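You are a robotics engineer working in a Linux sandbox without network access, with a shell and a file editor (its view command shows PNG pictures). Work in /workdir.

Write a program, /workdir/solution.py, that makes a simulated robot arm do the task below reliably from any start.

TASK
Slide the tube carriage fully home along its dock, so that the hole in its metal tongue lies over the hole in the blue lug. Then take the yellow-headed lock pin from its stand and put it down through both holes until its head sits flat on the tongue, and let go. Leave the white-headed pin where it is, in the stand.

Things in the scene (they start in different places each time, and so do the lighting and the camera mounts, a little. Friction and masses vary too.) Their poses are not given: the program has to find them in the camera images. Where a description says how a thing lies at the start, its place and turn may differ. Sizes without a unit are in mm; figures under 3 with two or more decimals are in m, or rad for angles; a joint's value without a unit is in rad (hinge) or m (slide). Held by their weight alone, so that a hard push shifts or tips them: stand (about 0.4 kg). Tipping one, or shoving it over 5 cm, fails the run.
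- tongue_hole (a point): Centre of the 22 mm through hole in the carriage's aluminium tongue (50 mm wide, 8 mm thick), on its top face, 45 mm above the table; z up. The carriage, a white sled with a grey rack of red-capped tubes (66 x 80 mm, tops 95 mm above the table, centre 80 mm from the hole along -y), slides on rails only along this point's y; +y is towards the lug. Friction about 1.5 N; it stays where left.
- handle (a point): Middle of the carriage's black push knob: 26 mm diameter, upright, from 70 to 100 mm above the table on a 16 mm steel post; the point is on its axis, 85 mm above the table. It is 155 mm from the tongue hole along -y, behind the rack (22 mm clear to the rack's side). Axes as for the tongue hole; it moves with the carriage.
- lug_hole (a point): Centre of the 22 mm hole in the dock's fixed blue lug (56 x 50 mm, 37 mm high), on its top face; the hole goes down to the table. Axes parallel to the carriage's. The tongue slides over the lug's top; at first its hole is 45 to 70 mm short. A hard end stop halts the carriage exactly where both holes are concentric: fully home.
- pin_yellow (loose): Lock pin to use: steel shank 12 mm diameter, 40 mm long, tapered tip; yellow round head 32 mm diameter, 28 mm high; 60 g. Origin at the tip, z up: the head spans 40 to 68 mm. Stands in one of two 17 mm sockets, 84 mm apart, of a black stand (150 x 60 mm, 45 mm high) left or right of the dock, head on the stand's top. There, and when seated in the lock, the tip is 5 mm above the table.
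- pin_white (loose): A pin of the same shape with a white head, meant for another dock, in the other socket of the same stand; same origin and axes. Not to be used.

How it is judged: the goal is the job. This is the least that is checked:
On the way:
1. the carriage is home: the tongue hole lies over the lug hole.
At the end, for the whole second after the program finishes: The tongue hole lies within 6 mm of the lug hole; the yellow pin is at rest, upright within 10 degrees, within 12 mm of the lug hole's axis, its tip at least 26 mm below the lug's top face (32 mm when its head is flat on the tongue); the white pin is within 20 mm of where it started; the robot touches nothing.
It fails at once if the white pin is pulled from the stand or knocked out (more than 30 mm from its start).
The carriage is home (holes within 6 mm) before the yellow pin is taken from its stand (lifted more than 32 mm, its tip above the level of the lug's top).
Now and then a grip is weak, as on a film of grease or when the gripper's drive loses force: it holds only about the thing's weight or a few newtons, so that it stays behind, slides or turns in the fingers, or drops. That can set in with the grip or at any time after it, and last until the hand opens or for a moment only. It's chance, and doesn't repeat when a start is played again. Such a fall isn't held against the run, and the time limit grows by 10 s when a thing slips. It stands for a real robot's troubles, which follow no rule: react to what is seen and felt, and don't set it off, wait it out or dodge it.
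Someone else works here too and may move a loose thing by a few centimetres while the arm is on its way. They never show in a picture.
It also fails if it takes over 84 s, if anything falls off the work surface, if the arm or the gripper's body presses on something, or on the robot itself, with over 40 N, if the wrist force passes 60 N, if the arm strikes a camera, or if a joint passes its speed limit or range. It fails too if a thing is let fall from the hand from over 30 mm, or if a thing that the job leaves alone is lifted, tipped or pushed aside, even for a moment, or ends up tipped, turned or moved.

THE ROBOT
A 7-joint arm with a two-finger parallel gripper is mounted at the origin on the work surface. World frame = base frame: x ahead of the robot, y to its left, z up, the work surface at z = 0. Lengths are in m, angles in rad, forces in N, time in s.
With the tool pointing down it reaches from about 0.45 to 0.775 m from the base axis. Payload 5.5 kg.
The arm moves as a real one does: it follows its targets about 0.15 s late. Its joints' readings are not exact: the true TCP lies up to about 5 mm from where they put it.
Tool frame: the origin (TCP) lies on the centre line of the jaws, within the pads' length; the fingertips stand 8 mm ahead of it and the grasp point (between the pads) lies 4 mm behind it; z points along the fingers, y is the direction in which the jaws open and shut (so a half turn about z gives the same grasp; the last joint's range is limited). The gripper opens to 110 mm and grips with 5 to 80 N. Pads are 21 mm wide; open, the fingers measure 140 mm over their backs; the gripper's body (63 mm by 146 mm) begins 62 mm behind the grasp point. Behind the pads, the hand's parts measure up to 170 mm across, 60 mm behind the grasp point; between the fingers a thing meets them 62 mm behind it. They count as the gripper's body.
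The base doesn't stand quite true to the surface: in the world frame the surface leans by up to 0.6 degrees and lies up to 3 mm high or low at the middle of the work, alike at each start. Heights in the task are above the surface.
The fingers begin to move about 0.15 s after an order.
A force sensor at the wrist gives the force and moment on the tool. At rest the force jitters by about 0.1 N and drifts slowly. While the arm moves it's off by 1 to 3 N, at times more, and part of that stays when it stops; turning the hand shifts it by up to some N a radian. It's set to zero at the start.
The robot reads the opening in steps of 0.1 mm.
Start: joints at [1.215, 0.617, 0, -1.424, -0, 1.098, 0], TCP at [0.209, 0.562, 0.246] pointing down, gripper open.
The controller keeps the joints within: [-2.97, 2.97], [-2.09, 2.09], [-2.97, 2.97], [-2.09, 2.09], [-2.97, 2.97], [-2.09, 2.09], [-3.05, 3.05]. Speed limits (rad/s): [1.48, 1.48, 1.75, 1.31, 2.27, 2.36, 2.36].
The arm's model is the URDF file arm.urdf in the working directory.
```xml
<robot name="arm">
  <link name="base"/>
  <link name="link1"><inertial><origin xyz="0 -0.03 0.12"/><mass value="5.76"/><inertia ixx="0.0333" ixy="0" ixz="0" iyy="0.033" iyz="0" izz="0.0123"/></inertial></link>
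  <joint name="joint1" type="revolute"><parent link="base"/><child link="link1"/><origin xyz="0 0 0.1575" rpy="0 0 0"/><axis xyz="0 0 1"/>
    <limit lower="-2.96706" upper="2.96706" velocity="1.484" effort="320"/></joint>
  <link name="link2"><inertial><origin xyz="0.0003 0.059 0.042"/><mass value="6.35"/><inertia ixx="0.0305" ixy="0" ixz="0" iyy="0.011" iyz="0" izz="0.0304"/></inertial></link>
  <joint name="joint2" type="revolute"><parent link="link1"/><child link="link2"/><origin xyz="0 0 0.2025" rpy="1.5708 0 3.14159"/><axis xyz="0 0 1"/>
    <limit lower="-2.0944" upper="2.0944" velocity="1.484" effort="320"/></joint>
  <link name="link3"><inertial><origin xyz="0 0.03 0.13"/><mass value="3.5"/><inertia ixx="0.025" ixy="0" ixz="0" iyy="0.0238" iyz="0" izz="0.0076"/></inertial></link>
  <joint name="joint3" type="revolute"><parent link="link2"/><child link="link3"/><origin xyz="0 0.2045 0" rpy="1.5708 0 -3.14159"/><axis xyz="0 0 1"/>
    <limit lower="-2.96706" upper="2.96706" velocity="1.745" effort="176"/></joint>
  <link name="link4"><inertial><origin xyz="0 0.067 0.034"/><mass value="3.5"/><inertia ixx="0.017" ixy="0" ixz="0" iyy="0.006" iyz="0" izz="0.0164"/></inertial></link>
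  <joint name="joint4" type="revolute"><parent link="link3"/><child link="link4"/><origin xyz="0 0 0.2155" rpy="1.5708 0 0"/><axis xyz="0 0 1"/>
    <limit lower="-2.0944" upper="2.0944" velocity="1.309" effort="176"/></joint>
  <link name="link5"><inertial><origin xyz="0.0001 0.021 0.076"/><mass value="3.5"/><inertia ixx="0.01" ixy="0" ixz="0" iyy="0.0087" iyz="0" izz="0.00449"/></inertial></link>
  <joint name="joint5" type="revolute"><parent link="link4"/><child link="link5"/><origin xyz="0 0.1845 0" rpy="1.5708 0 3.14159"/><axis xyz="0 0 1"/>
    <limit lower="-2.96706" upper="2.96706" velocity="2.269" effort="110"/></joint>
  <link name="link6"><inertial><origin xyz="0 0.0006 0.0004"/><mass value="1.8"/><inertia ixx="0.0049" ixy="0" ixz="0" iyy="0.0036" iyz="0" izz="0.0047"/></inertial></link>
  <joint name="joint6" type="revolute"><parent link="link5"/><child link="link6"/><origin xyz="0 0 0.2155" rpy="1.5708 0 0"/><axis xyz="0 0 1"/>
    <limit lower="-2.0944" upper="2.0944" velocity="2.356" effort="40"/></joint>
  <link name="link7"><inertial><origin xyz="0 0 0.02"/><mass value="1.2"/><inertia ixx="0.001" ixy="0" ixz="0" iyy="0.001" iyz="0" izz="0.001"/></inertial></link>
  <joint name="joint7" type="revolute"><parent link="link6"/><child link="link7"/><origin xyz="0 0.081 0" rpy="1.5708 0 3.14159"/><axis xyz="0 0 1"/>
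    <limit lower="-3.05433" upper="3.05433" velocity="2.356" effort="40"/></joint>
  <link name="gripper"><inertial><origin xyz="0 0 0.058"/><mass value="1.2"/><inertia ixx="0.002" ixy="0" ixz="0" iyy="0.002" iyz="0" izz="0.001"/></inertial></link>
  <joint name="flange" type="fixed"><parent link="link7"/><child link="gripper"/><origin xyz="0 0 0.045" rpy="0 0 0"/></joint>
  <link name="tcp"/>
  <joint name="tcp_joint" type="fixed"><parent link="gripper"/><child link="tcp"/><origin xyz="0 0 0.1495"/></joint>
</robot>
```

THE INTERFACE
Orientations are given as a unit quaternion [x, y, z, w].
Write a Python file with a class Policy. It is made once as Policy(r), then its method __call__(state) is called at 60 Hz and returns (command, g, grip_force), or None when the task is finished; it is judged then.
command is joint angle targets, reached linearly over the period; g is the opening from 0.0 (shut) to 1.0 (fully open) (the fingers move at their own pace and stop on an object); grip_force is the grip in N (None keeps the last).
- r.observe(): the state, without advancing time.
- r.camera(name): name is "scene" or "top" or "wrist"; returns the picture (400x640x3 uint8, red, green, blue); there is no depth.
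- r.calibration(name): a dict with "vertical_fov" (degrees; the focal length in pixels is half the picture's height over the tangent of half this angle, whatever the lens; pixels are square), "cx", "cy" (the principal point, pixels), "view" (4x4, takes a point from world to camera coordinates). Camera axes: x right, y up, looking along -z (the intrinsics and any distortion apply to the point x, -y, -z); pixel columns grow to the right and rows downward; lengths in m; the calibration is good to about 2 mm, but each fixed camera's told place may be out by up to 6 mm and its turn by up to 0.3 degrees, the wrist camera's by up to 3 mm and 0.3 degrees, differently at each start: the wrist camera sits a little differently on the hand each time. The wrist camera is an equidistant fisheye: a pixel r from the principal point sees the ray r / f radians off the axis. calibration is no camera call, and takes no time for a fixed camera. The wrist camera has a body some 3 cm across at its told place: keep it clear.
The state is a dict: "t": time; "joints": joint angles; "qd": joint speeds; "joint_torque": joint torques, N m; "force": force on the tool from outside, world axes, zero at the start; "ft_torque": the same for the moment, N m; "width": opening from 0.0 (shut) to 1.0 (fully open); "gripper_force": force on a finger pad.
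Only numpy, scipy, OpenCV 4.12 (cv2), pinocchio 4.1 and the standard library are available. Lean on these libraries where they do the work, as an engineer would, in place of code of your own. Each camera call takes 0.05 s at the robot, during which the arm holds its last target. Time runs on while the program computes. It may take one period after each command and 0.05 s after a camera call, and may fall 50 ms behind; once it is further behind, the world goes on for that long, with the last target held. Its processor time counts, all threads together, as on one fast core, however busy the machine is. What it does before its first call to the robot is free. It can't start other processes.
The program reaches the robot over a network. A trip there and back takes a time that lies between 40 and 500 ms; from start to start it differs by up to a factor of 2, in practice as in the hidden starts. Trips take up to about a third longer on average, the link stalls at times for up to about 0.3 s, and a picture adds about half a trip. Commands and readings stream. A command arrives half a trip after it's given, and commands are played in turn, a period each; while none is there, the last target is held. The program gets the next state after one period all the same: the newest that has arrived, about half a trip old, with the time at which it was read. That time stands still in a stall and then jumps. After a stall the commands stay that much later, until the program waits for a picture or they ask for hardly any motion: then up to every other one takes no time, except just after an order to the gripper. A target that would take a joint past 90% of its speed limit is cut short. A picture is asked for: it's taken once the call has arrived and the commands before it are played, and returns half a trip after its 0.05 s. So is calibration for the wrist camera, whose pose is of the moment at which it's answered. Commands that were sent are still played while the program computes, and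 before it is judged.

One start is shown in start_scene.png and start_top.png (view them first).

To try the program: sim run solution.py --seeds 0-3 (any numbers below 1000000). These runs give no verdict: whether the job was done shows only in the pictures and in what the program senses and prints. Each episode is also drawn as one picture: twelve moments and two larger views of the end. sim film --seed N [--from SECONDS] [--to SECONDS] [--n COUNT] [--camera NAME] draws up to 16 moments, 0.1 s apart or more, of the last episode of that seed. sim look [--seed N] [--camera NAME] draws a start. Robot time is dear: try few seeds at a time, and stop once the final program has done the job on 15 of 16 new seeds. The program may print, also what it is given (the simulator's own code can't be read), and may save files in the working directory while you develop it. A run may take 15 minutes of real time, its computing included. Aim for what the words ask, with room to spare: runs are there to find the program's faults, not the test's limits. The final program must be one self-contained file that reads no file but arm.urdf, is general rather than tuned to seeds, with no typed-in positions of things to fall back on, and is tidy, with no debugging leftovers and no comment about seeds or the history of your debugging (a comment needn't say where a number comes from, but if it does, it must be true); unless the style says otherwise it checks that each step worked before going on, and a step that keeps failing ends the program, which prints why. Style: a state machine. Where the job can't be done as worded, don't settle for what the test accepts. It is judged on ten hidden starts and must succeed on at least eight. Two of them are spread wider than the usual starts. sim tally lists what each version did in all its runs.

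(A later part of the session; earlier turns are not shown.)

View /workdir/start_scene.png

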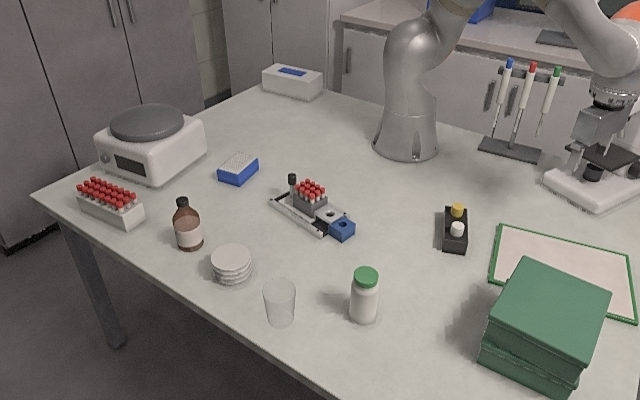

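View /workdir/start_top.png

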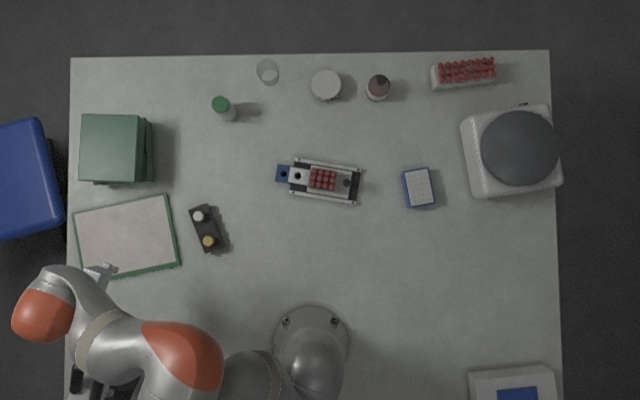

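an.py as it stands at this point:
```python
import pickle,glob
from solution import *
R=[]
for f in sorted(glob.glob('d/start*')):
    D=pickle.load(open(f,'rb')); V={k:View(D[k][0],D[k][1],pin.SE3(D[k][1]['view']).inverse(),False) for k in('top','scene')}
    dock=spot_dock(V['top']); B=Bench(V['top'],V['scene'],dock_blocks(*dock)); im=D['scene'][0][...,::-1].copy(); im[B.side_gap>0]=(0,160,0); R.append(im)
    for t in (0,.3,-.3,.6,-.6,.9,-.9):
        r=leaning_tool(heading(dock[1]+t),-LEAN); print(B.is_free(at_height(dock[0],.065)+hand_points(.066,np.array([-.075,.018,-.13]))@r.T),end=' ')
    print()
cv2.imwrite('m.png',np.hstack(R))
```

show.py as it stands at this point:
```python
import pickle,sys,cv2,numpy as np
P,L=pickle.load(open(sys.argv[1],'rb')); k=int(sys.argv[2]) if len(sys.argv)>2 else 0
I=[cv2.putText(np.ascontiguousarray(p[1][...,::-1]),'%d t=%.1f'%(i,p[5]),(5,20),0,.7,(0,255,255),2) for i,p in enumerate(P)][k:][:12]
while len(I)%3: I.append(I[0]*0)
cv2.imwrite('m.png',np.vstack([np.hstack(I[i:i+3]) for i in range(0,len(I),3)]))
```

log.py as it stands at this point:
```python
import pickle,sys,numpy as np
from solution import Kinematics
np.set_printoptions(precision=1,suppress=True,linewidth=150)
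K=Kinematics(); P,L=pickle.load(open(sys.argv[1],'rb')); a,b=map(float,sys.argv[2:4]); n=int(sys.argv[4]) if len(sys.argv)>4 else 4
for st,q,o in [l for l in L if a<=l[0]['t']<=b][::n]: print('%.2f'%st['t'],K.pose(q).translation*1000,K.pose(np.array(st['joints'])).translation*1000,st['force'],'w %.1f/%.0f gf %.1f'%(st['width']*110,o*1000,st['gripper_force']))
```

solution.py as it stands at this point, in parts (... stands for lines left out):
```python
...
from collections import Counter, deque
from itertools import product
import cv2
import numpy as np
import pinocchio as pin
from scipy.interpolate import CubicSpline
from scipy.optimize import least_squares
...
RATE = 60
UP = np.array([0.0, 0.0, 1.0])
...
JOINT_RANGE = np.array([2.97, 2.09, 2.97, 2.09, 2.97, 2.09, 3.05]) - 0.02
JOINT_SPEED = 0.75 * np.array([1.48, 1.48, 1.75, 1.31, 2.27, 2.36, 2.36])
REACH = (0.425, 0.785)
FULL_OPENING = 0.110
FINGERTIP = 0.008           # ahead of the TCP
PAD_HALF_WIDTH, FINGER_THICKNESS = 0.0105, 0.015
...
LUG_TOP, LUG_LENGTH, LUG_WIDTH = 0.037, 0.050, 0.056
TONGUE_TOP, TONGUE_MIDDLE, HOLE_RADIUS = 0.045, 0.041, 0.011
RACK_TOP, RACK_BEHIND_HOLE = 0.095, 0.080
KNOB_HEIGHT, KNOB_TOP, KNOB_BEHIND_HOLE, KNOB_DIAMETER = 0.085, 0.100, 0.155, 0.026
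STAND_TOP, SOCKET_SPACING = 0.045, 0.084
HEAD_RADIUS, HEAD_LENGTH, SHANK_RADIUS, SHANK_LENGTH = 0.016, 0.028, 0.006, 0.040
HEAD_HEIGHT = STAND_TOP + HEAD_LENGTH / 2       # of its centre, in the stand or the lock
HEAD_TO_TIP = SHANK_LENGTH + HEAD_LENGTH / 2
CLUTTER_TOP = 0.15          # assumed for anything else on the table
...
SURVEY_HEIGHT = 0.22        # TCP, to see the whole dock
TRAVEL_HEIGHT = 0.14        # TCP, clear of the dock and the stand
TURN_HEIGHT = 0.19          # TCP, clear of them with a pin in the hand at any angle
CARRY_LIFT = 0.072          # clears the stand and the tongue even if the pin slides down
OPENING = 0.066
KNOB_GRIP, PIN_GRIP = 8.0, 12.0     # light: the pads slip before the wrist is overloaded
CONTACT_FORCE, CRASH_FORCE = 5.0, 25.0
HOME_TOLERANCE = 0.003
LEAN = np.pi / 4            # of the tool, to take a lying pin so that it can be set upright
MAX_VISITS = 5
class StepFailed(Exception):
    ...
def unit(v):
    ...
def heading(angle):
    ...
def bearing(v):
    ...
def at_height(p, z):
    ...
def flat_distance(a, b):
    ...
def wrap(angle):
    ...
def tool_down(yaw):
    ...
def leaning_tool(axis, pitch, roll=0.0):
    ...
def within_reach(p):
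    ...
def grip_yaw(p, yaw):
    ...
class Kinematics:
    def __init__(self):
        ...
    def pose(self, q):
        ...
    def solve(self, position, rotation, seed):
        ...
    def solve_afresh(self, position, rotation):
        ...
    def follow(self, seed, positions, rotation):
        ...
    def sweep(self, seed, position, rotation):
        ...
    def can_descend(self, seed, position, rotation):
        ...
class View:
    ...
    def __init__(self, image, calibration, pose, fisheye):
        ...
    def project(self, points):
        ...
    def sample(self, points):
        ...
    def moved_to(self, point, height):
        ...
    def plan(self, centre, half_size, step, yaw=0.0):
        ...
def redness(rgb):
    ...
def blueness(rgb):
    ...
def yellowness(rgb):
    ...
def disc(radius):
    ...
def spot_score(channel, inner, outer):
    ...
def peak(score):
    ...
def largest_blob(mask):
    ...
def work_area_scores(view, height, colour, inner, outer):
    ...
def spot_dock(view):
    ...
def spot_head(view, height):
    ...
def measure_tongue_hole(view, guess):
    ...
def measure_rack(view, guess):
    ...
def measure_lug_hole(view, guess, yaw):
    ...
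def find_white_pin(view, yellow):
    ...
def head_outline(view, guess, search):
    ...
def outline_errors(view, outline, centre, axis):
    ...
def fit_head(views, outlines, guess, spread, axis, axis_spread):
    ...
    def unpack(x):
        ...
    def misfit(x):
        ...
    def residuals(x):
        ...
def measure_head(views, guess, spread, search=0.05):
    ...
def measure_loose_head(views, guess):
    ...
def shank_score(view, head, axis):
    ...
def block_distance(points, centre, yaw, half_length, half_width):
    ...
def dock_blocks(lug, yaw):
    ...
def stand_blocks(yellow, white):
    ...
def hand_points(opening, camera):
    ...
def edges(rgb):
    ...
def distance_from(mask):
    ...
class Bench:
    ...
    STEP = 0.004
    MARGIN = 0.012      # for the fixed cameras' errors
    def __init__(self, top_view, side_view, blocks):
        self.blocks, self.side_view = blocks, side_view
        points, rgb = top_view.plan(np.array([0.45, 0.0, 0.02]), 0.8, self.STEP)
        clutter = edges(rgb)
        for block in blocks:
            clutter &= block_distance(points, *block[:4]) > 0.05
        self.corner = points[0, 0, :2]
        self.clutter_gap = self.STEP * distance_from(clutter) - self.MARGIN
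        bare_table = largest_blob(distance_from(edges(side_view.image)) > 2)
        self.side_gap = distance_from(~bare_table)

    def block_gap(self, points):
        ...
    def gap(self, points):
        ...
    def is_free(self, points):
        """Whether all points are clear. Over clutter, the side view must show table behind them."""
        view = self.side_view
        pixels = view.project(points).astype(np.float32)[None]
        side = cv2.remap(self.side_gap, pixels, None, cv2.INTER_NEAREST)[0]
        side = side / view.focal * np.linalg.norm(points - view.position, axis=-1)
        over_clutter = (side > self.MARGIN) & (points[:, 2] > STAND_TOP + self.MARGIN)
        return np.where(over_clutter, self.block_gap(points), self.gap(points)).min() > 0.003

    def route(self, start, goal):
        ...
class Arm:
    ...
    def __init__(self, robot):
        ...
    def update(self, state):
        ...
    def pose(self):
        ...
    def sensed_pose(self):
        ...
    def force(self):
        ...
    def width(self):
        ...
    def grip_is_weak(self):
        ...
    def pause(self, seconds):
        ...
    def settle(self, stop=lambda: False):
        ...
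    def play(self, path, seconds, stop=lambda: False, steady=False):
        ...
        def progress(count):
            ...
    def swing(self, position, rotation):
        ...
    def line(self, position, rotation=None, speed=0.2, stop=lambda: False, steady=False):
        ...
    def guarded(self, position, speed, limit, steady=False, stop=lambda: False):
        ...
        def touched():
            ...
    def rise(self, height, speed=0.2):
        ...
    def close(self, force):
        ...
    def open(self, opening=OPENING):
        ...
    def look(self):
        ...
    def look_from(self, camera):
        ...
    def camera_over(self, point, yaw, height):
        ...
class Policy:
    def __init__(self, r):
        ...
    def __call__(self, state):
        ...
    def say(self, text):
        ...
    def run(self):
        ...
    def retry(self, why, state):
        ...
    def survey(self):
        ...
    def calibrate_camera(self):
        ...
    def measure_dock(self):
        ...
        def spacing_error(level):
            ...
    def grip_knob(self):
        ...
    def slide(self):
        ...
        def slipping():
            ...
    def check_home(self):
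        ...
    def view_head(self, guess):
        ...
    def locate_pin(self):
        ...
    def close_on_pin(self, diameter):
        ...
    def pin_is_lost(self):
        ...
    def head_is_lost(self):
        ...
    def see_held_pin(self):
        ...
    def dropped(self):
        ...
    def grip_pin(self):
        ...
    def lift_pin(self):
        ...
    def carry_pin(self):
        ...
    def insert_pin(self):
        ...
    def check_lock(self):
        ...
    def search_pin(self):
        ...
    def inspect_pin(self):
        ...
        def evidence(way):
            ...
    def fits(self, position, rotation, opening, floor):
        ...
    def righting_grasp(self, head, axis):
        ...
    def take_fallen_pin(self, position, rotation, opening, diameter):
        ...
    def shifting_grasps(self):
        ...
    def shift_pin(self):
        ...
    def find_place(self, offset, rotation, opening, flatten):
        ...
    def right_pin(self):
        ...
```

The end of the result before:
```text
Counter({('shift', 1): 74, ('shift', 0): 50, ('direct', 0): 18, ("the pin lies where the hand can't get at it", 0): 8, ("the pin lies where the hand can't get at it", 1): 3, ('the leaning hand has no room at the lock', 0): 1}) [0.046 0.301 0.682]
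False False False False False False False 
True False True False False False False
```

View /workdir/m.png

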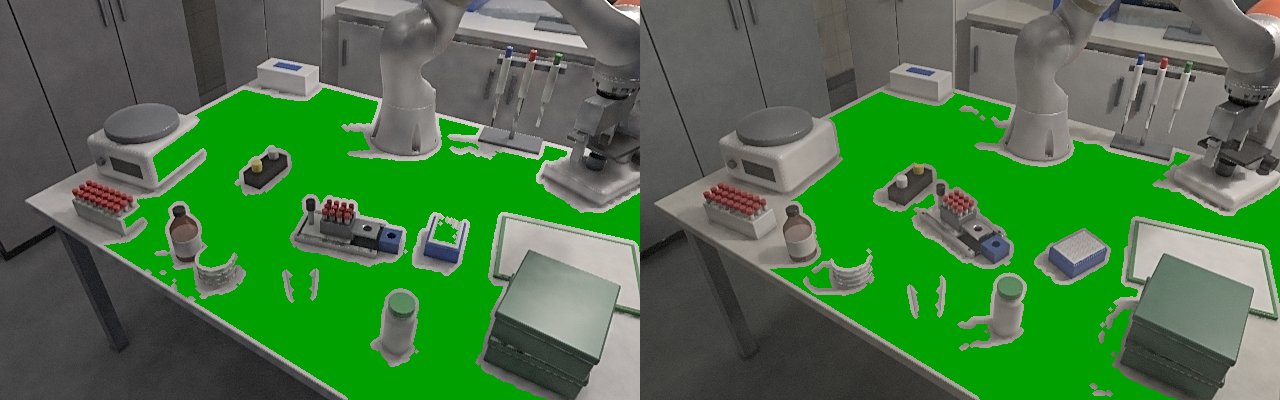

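```bash
cd /workdir; python3 - <<'E'
s=open('solution.py').read()
def rep(a,b):
    global s
    assert s.count(a)==1,(s.count(a),a); s=s.replace(a,b)
rep('''        bare_table = largest_blob(distance_from(edges(side_view.image)) > 2)
        self.side_gap = distance_from(~bare_table)
''','''        self.bare_table = largest_blob(distance_from(edges(side_view.image)) > 2).astype(np.uint8)
''')
i=s.index("        view = self.side_view\n"); j=s.index("        return np.where(over_clutter")
s=s[:i]+'''        pixels = self.side_view.project(points).astype(np.float32)[None]
        bare = cv2.remap(self.bare_table, pixels, None, cv2.INTER_NEAREST)[0]
        over_clutter = (bare > 0) & (points[:, 2] > STAND_TOP + self.MARGIN)
'''+s[j:]
open('solution.py','w').write(s)
E
sed -i 's/B.side_gap/B.bare_table/' an.py; python3 an.py;  cat solution.py drop.txt rec.txt > dev.py; sim run dev.py --seeds 3,4,11 | awk '/^seed|peaks|rror|went weak|slipped|poor/{print;p=0} /test release/{p=1} p'
```

```text
False False False False False False False 
True False True False False False False 
seed 3: ran (62.39 s, 0.47 s of it while the program computed)
  peaks (forces smoothed over 0.04 s; joint_speed as a share of its limit): {'wrist_N': 21.66, 'joint_speed': 0.74}
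    test release at tick 70
     26.8 s    the pin was dropped
     26.8 s  search_pin
     28.5 s  inspect_pin
    DBG loose [ 0.39075303 -0.02290262  0.01392167] [-0.01040184  0.12048162  0.99266106] 0.6482798825762444
     31.3 s    the pin is standing on its head
     31.3 s  shift_pin
     41.9 s  inspect_pin
    DBG loose [ 0.4212617  -0.18887148  0.01724914] [ 0.00908045  0.99729144 -0.07298856] 0.48771641941779803
    DBG ends 1.305052 0.22892067
     45.1 s  right_pin
     52.9 s  insert_pin
    DBG held [ 0.6  0.  -0.3] 2.1493502406183596 11.946625113487244
    DBG felt True 3.1164065933834695
     57.4 s  check_lock
    DBG [0.55396278 0.03060125 0.05778204] 0.8034090991347301 -0.001999999999999993
     60.6 s    the head is 1.7 mm off the axis and +0.8 mm from its expected height
     60.6 s  done: the carriage is home and the yellow pin is seated
    d/r_214885663.pkl
seed 4: ran (58.05 s, 0.28 s of it while the program computed)
  peaks (forces smoothed over 0.04 s; joint_speed as a share of its limit): {'wrist_N': 22.31, 'joint_speed': 0.74}
     12.6 s    the grip on the knob went weak
    test release at tick 26
     31.4 s    the pin was dropped
     31.4 s  search_pin
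     33.2 s  inspect_pin
    DBG loose [ 0.47205436 -0.24059172  0.01517632] [ 0.12736318  0.98332593 -0.12980269] 0.6718630794953775
    DBG ends 0.10374958 1.4405422
     36.3 s  right_pin
     48.5 s  insert_pin
    DBG held [ 0.5  0.  -0.4] 1.32196863451135 11.942235678434372
    DBG felt True 4.45235817732361
     53.0 s  check_lock
    DBG [ 0.68125204 -0.00366708  0.054842  ] 0.9140441008324629 -0.005499999999999996
     56.2 s    the head is 2.3 mm off the axis and +1.3 mm from its expected height
     56.2 s  done: the carriage is home and the yellow pin is seated
    d/r_214875361.pkl
seed 11: ran (66.47 s, 0.4 s of it while the program computed)
  peaks (forces smoothed over 0.04 s; joint_speed as a share of its limit): {'wrist_N': 23.34, 'joint_speed': 0.74}
    test release at tick 55
     31.1 s    the pin was dropped
     31.1 s  search_pin
     32.8 s  inspect_pin
    DBG loose [0.40705981 0.0062787  0.01409076] [ 0.16637473  0.97591457 -0.14110352] 0.5335209775044903
    DBG ends 1.4390051 0.23271759
     35.8 s  shift_pin
     45.9 s  inspect_pin
    DBG loose [0.43762866 0.13392706 0.01402577] [-0.58423573  0.79786665 -0.1485847 ] 0.43761437369669437
    DBG ends 1.7589107 0.11191034
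     48.4 s  right_pin
     57.0 s  insert_pin
    DBG held [ 0.1 -0.1 -1.7] 0.665282695249359 11.993538290262222
    DBG felt True 3.5769979419060656
     61.5 s  check_lock
    DBG [ 0.46580092 -0.01152583  0.05652621] 0.7741912069264733 -0.0034999999999999944
     64.7 s    the head is 0.6 mm off the axis and +1.0 mm from its expected height
     64.7 s  done: the carriage is home and the yellow pin is seated
    d/r_214890551.pkl
seed 3 drawn, picture: /workdir/pics/film_29_3.png
seed 4 drawn, picture: /workdir/pics/film_29_4.png
seed 11 drawn, picture: /workdir/pics/film_29_11.png
```

View /workdir/pics/film_29_3.png

```bash
cd /workdir; python3 show.py d/r_214875361.pkl 10; python3 log.py d/r_214875361.pkl 11 13 6; python3 log.py d/r_214875361.pkl 36 53 15; sim tally | tail -3
```

View /workdir/m.png

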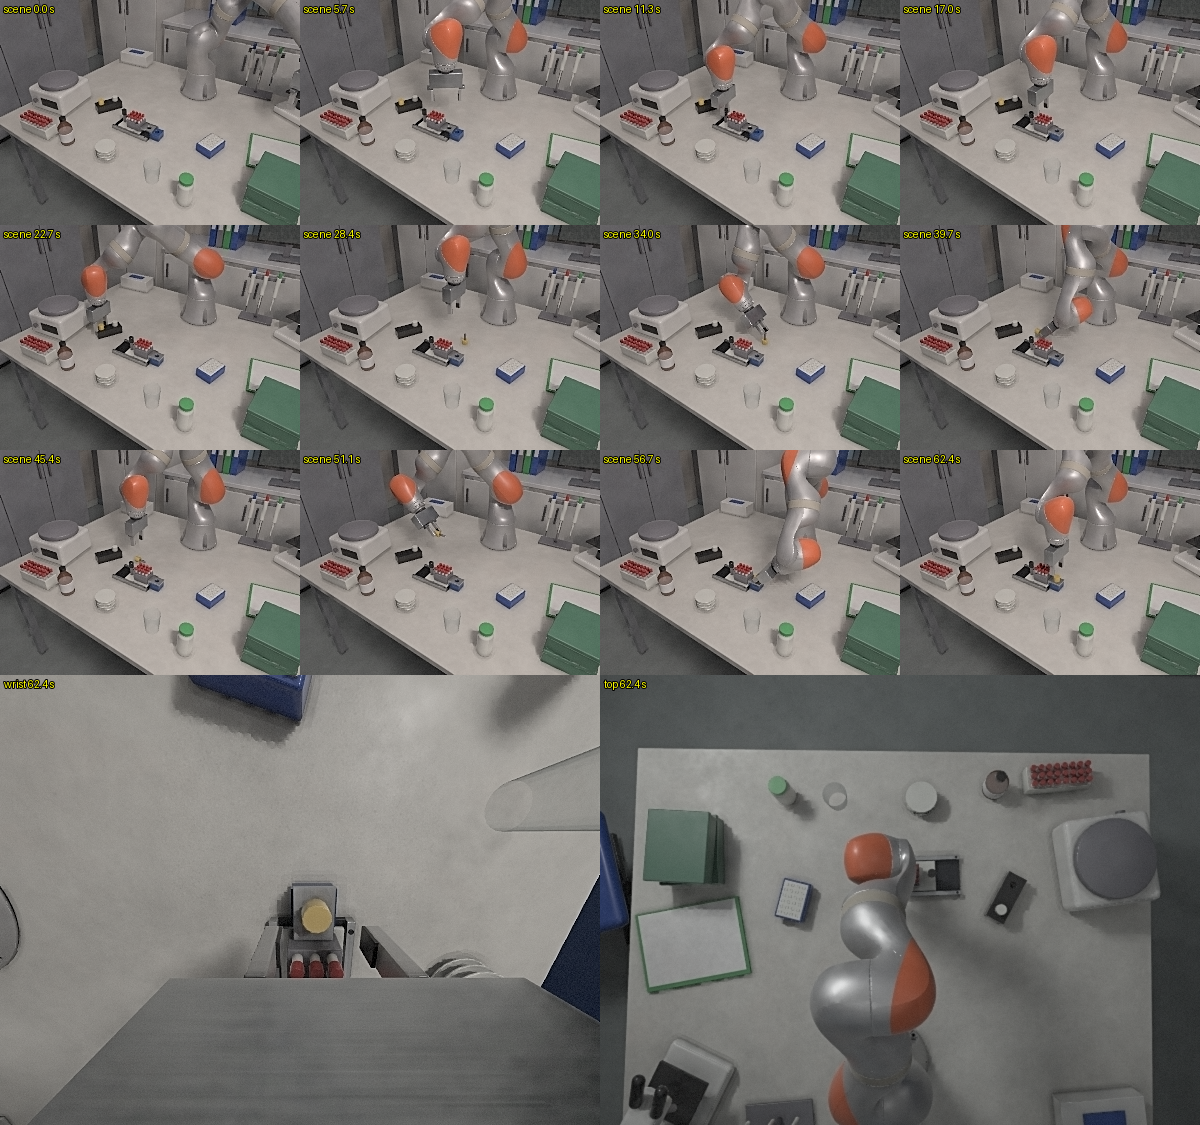

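```text
11.00 [ 631.  -201.8   82.5] [ 631.  -201.8   82.5] [ 0.2 -0.1 -0. ] w 66.0/0 gf 0.0
11.10 [ 631.  -201.8   82.5] [ 631.  -201.8   82.5] [ 0.  -0.   0.1] w 54.5/0 gf 0.0
11.20 [ 631.  -201.8   82.5] [ 630.4 -201.7   82.4] [-17.9   4.6  11.3] w 28.2/0 gf 8.1
11.30 [ 631.  -201.8   82.5] [ 630.1 -201.6   82.4] [-15.4   3.9  10.3] w 27.6/0 gf 8.0
11.40 [ 631.  -201.8   82.5] [ 630.1 -201.6   82.4] [-15.3   4.   10.2] w 27.5/0 gf 8.0
11.50 [ 631.3 -200.9   82.5] [ 630.  -201.6   82.4] [-15.2   3.9  10.3] w 27.5/0 gf 8.0
11.60 [ 632.  -198.1   82.5] [ 630.1 -201.6   82.4] [-15.3   3.9  10.3] w 27.6/0 gf 8.0
11.70 [ 633.1 -193.7   82.5] [ 630.1 -201.5   82.4] [-15.5   3.8  10.1] w 27.6/0 gf 8.0
11.80 [ 634.5 -188.1   82.5] [ 630.1 -201.2   82.4] [-15.8   1.9  10.3] w 27.5/0 gf 8.0
11.90 [ 636.  -181.9   82.5] [ 630.6 -199.4   82.4] [-16.    1.6   9.9] w 27.5/0 gf 8.0
12.00 [ 637.6 -175.6   82.5] [ 631.4 -196.1   82.4] [-15.6   1.5   9.3] w 27.4/0 gf 8.0
12.10 [ 639.1 -169.8   82.5] [ 632.6 -191.4   82.3] [-15.8   1.7   8.5] w 27.3/0 gf 8.0
12.20 [ 640.3 -165.    82.5] [ 634.  -185.7   82.3] [-15.7   2.1   7.5] w 27.1/0 gf 8.0
12.30 [ 641.2 -161.6   82.5] [ 635.5 -179.5   82.3] [-16.1   2.    6.4] w 26.9/0 gf 8.0
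12.40 [ 641.6 -160.    82.5] [ 637.  -173.5   82.2] [-15.5   2.    5.9] w 26.8/0 gf 8.0
12.50 [ 641.6 -159.9   82.5] [ 638.3 -168.1   82.2] [-15.9   2.3   5.2] w 26.5/0 gf 8.0
12.60 [ 641.6 -159.9   82.5] [ 639.4 -163.9   82.2] [-15.7   2.9   4.6] w 26.4/66 gf 8.0
12.70 [ 641.6 -159.9   82.5] [ 640.  -161.2   82.1] [-15.7   2.9   4.5] w 26.3/66 gf 8.0
12.79 [ 641.6 -159.9   82.5] [ 640.3 -160.2   82.1] [-15.5   2.5   4.4] w 26.3/66 gf 8.0
12.90 [ 641.6 -159.9   82.5] [ 640.4 -159.8   82.1] [-15.7   2.4   4.3] w 26.3/66 gf 8.0
13.00 [ 641.6 -159.9   82.5] [ 641.3 -159.9   82.4] [ 1.1 -0.2  0.5] w 37.8/66 gf 0.0
36.00 [ 472. -236.  140.] [ 468.9 -252.6  140. ] [0.7 0.  0. ] w 66.0/66 gf 0.0
36.25 [ 472. -236.  140.] [ 471.9 -237.   140. ] [ 0.4  0.2 -0.1] w 66.0/66 gf 0.0
36.96 [ 470.8 -235.3  140.6] [ 472. -236.  140.] [ 0.2 -0.1 -0. ] w 66.0/50 gf 0.0
37.21 [ 467.4 -233.4  142.3] [ 471.5 -235.7  140.2] [ 0.3 -0.1 -0.2] w 51.6/50 gf 0.0
37.46 [ 462.1 -230.9  145.1] [ 469.1 -234.3  141.4] [-0.2  0.2  0.1] w 50.0/50 gf 0.0
37.71 [ 455.9 -228.7  148.9] [ 464.6 -232.   143.7] [ 0.4 -0.  -0.3] w 50.0/50 gf 0.0
37.96 [ 449.6 -227.5  153.3] [ 458.7 -229.6  147. ] [ 0.1  0.8 -0.1] w 50.0/50 gf 0.0
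38.21 [ 444.6 -227.6  158.4] [ 452.3 -227.9  151.2] [-0.5  0.6  0.3] w 50.0/50 gf 0.0
38.46 [ 441.8 -229.1  163.7] [ 446.6 -227.4  155.9] [-0.2  1.9  0.1] w 50.0/50 gf 0.0
38.71 [ 442.1 -231.3  169.1] [ 442.7 -228.3  161.2] [ 0.1  1.4 -0.1] w 50.0/50 gf 0.0
38.96 [ 445.3 -233.5  174.4] [ 441.6 -230.2  166.5] [ 0.2  1.6 -0.3] w 50.0/50 gf 0.0
39.21 [ 450.9 -235.1  179.1] [ 443.5 -232.5  171.9] [ 0.4  2.7 -0.5] w 50.0/50 gf 0.0
39.46 [ 457.8 -235.8  183.2] [ 448.1 -234.5  176.9] [ 0.7  2.  -1.2] w 50.0/50 gf 0.0
39.71 [ 464.4 -235.6  186.5] [ 454.5 -235.6  181.3] [ 2.   2.4 -0.9] w 50.0/50 gf 0.0
39.96 [ 469.7 -235.1  188.7] [ 461.4 -235.8  185. ] [ 1.6  2.  -0.8] w 50.0/50 gf 0.0
40.21 [ 472.5 -234.7  189.9] [ 467.4 -235.4  187.8] [ 1.8  2.  -1.5] w 50.0/50 gf 0.0
40.46 [ 472.8 -234.6  184.1] [ 471.4 -234.8  189.4] [ 1.8  1.8 -1.2] w 50.0/50 gf 0.0
40.71 [ 472.8 -234.6  146.1] [ 472.8 -234.6  188.7] [2.  2.  0.1] w 50.0/50 gf 0.0
40.96 [ 472.8 -234.6   93.8] [ 473.1 -234.7  165.4] [ 2.3  2.  -0.1] w 50.0/50 gf 0.0
41.21 [ 472.8 -234.6   57.7] [ 473.2 -234.8  117.6] [ 1.6  1.6 -1.6] w 50.0/50 gf 0.0
41.46 [ 472.8 -234.6   52.1] [ 473.  -234.7   72.1] [ 2.4  1.7 -2.2] w 50.0/50 gf 0.0
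41.71 [ 472.8 -234.6   44.9] [ 472.8 -234.6   54.2] [ 1.8  2.  -1.4] w 50.0/50 gf 0.0
41.96 [ 472.8 -234.6   33.7] [ 472.8 -234.6   48.6] [ 1.8  1.9 -0.4] w 50.0/50 gf 0.0
42.21 [ 472.8 -234.6   23.4] [ 472.9 -234.6   38.9] [ 2.   1.5 -0.7] w 50.0/50 gf 0.0
42.45 [ 472.8 -234.6   18.3] [ 472.8 -234.6   28.3] [ 2.1  2.  -1. ] w 50.0/50 gf 0.0
42.71 [ 472.8 -234.6   18.2] [ 472.8 -234.6   20.2] [ 2.2  1.8 -1. ] w 50.0/50 gf 0.0
42.96 [ 472.8 -234.6   18.2] [ 472.8 -234.6   18.3] [ 2.   1.8 -0.9] w 50.0/0 gf 0.0
43.21 [ 472.8 -234.6   18.2] [ 472.8 -234.6   18.2] [ 2.3  1.9 -0.8] w 50.0/0 gf 0.0
43.46 [ 472.8 -234.6   18.2] [ 472.8 -234.6   18.2] [ 2.1  1.9 -0.7] w 31.6/0 gf 11.9
43.71 [ 472.8 -234.6   28.9] [ 472.8 -234.6   18.2] [ 2.2  1.8 -0.9] w 31.6/0 gf 11.9
43.96 [ 472.8 -234.6   61.1] [ 472.7 -234.6   22.2] [ 2.2  1.9 -2.6] w 31.6/0 gf 11.9
44.21 [ 472.8 -234.6  105.6] [ 472.9 -234.6   45.2] [ 1.8  1.5 -2.5] w 31.6/0 gf 11.9
44.46 [ 472.8 -234.6  149.7] [ 473.  -234.7   85. ] [ 1.8  1.8 -2.2] w 31.6/0 gf 11.9
44.71 [ 472.8 -234.6  180.7] [ 473.1 -234.7  130.1] [ 2.2  2.  -1.7] w 31.6/0 gf 11.9
44.96 [ 472.9 -234.6  190. ] [ 473.  -234.7  167.8] [ 2.   2.1 -1.5] w 31.6/0 gf 11.9
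45.21 [ 479.1 -231.5  190. ] [ 472.9 -234.7  187.3] [ 1.9  1.9 -0.6] w 31.6/0 gf 11.9
45.46 [ 494.5 -223.3  190. ] [ 475.6 -233.3  189.9] [ 1.1  1.8 -1.5] w 31.6/0 gf 11.9
45.71 [ 517.3 -209.5  190. ] [ 486.9 -227.5  190. ] [ 1.2  2.  -1.6] w 31.6/0 gf 11.9
45.96 [ 545.  -189.6  190. ] [ 506.5 -216.3  190. ] [ 1.2  1.6 -1.4] w 31.6/0 gf 11.9
46.21 [ 574.6 -164.1  190. ] [ 532.2 -199.3  190. ] [ 0.7  1.8 -1.7] w 31.6/0 gf 11.9
46.46 [ 603.2 -134.   190. ] [ 561.1 -176.4  190. ] [ 0.8  2.2 -2.1] w 31.6/0 gf 11.9
46.71 [ 628.5 -101.6  190. ] [ 590.4 -148.2  190. ] [-0.2  2.7 -1.8] w 31.6/0 gf 11.9
46.96 [648.9 -69.6 190. ] [ 617.3 -116.7  190. ] [ 0.5  1.5 -1.2] w 31.6/0 gf 11.9
47.21 [663.8 -41.2 190. ] [640.  -84.2 190. ] [-0.4  0.8 -0.3] w 31.6/0 gf 11.9
47.46 [673.7 -19.3 190. ] [657.4 -53.9 190. ] [ 0.7  0.6 -0.6] w 31.6/0 gf 11.9
47.70 [678.9  -6.1 190. ] [669.2 -29.5 190. ] [ 0.4  0.7 -0.6] w 31.6/0 gf 11.9
47.96 [680.1  -2.7 189. ] [676.8 -11.5 189.9] [0.6 0.6 0.2] w 31.6/0 gf 11.9
48.21 [680.1  -2.7 160.8] [679.8  -3.7 189.9] [0.3 0.5 0.5] w 31.6/0 gf 11.9
48.46 [680.1  -2.7 132.5] [680.3  -2.7 175.6] [1.  0.3 0.9] w 31.6/0 gf 11.9
48.71 [680.1  -2.7 131.5] [680.1  -2.7 142.9] [-0.   0.  -1.8] w 31.6/0 gf 11.9
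49.33 [680.1  -2.7 131.1] [680.1  -2.7 131.5] [0.4 0.4 0.1] w 31.6/0 gf 11.9
49.58 [680.1  -2.7 119.2] [680.1  -2.7 131.4] [0.6 0.4 0.2] w 31.6/0 gf 11.9
49.83 [680.1  -2.7 109.9] [680.2  -2.7 125.3] [0.2 0.5 0.4] w 31.6/0 gf 11.9
50.08 [680.1  -2.7 107.1] [680.1  -2.7 112.8] [ 0.3  0.2 -0.5] w 31.6/0 gf 11.9
50.33 [680.1  -2.7  99.6] [680.1  -2.7 108.9] [0.3 0.5 0.1] w 31.6/0 gf 11.9
50.58 [680.1  -2.7  89.1] [680.1  -2.7 103.3] [0.6 0.5 0.1] w 31.6/0 gf 11.9
50.83 [680.1  -2.7  78.5] [680.1  -2.7  94. ] [ 0.4  0.4 -0.2] w 31.6/0 gf 11.9
51.08 [680.1  -2.7  70.4] [680.1  -2.7  83.2] [0.5 0.2 0.2] w 31.6/0 gf 11.9
51.33 [680.1  -2.7  66.9] [680.1  -2.7  73.8] [0.4 0.8 0. ] w 31.6/0 gf 11.9
51.58 [680.1  -2.7  66.9] [680.1  -2.7  68.1] [ 0.5  0.4 -0.1] w 31.6/0 gf 11.9
51.83 [680.1  -2.7  65.8] [680.1  -2.7  66.9] [ 0.6  0.3 -0.1] w 31.6/0 gf 11.9
52.08 [680.1  -2.7  64.3] [680.1  -2.7  66.4] [0.7 0.3 0.1] w 31.6/0 gf 11.9
52.33 [680.1  -2.7  62.8] [680.1  -2.7  65. ] [ 0.7  0.4 -0.1] w 31.6/0 gf 11.9
52.58 [680.1  -2.7  62.1] [680.2  -2.9  63.9] [-1.1  1.  10.4] w 31.6/66 gf 12.0
52.83 [680.1  -2.7  62.1] [680.4  -3.   63.4] [3.8 2.5 1.5] w 32.1/66 gf 0.0
version 7, dev.py: 3 runs, on seeds 3-5; peak wrist force 31 N, highest fall 64 mm, largest shift of a thing to be left alone 0 mm
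version 8, dev.py: 3 runs, on seeds 3-4,11; peak wrist force 23 N, highest fall 57 mm, largest shift of a thing to be left alone 0 mm
The program as it stands hasn't run.
```

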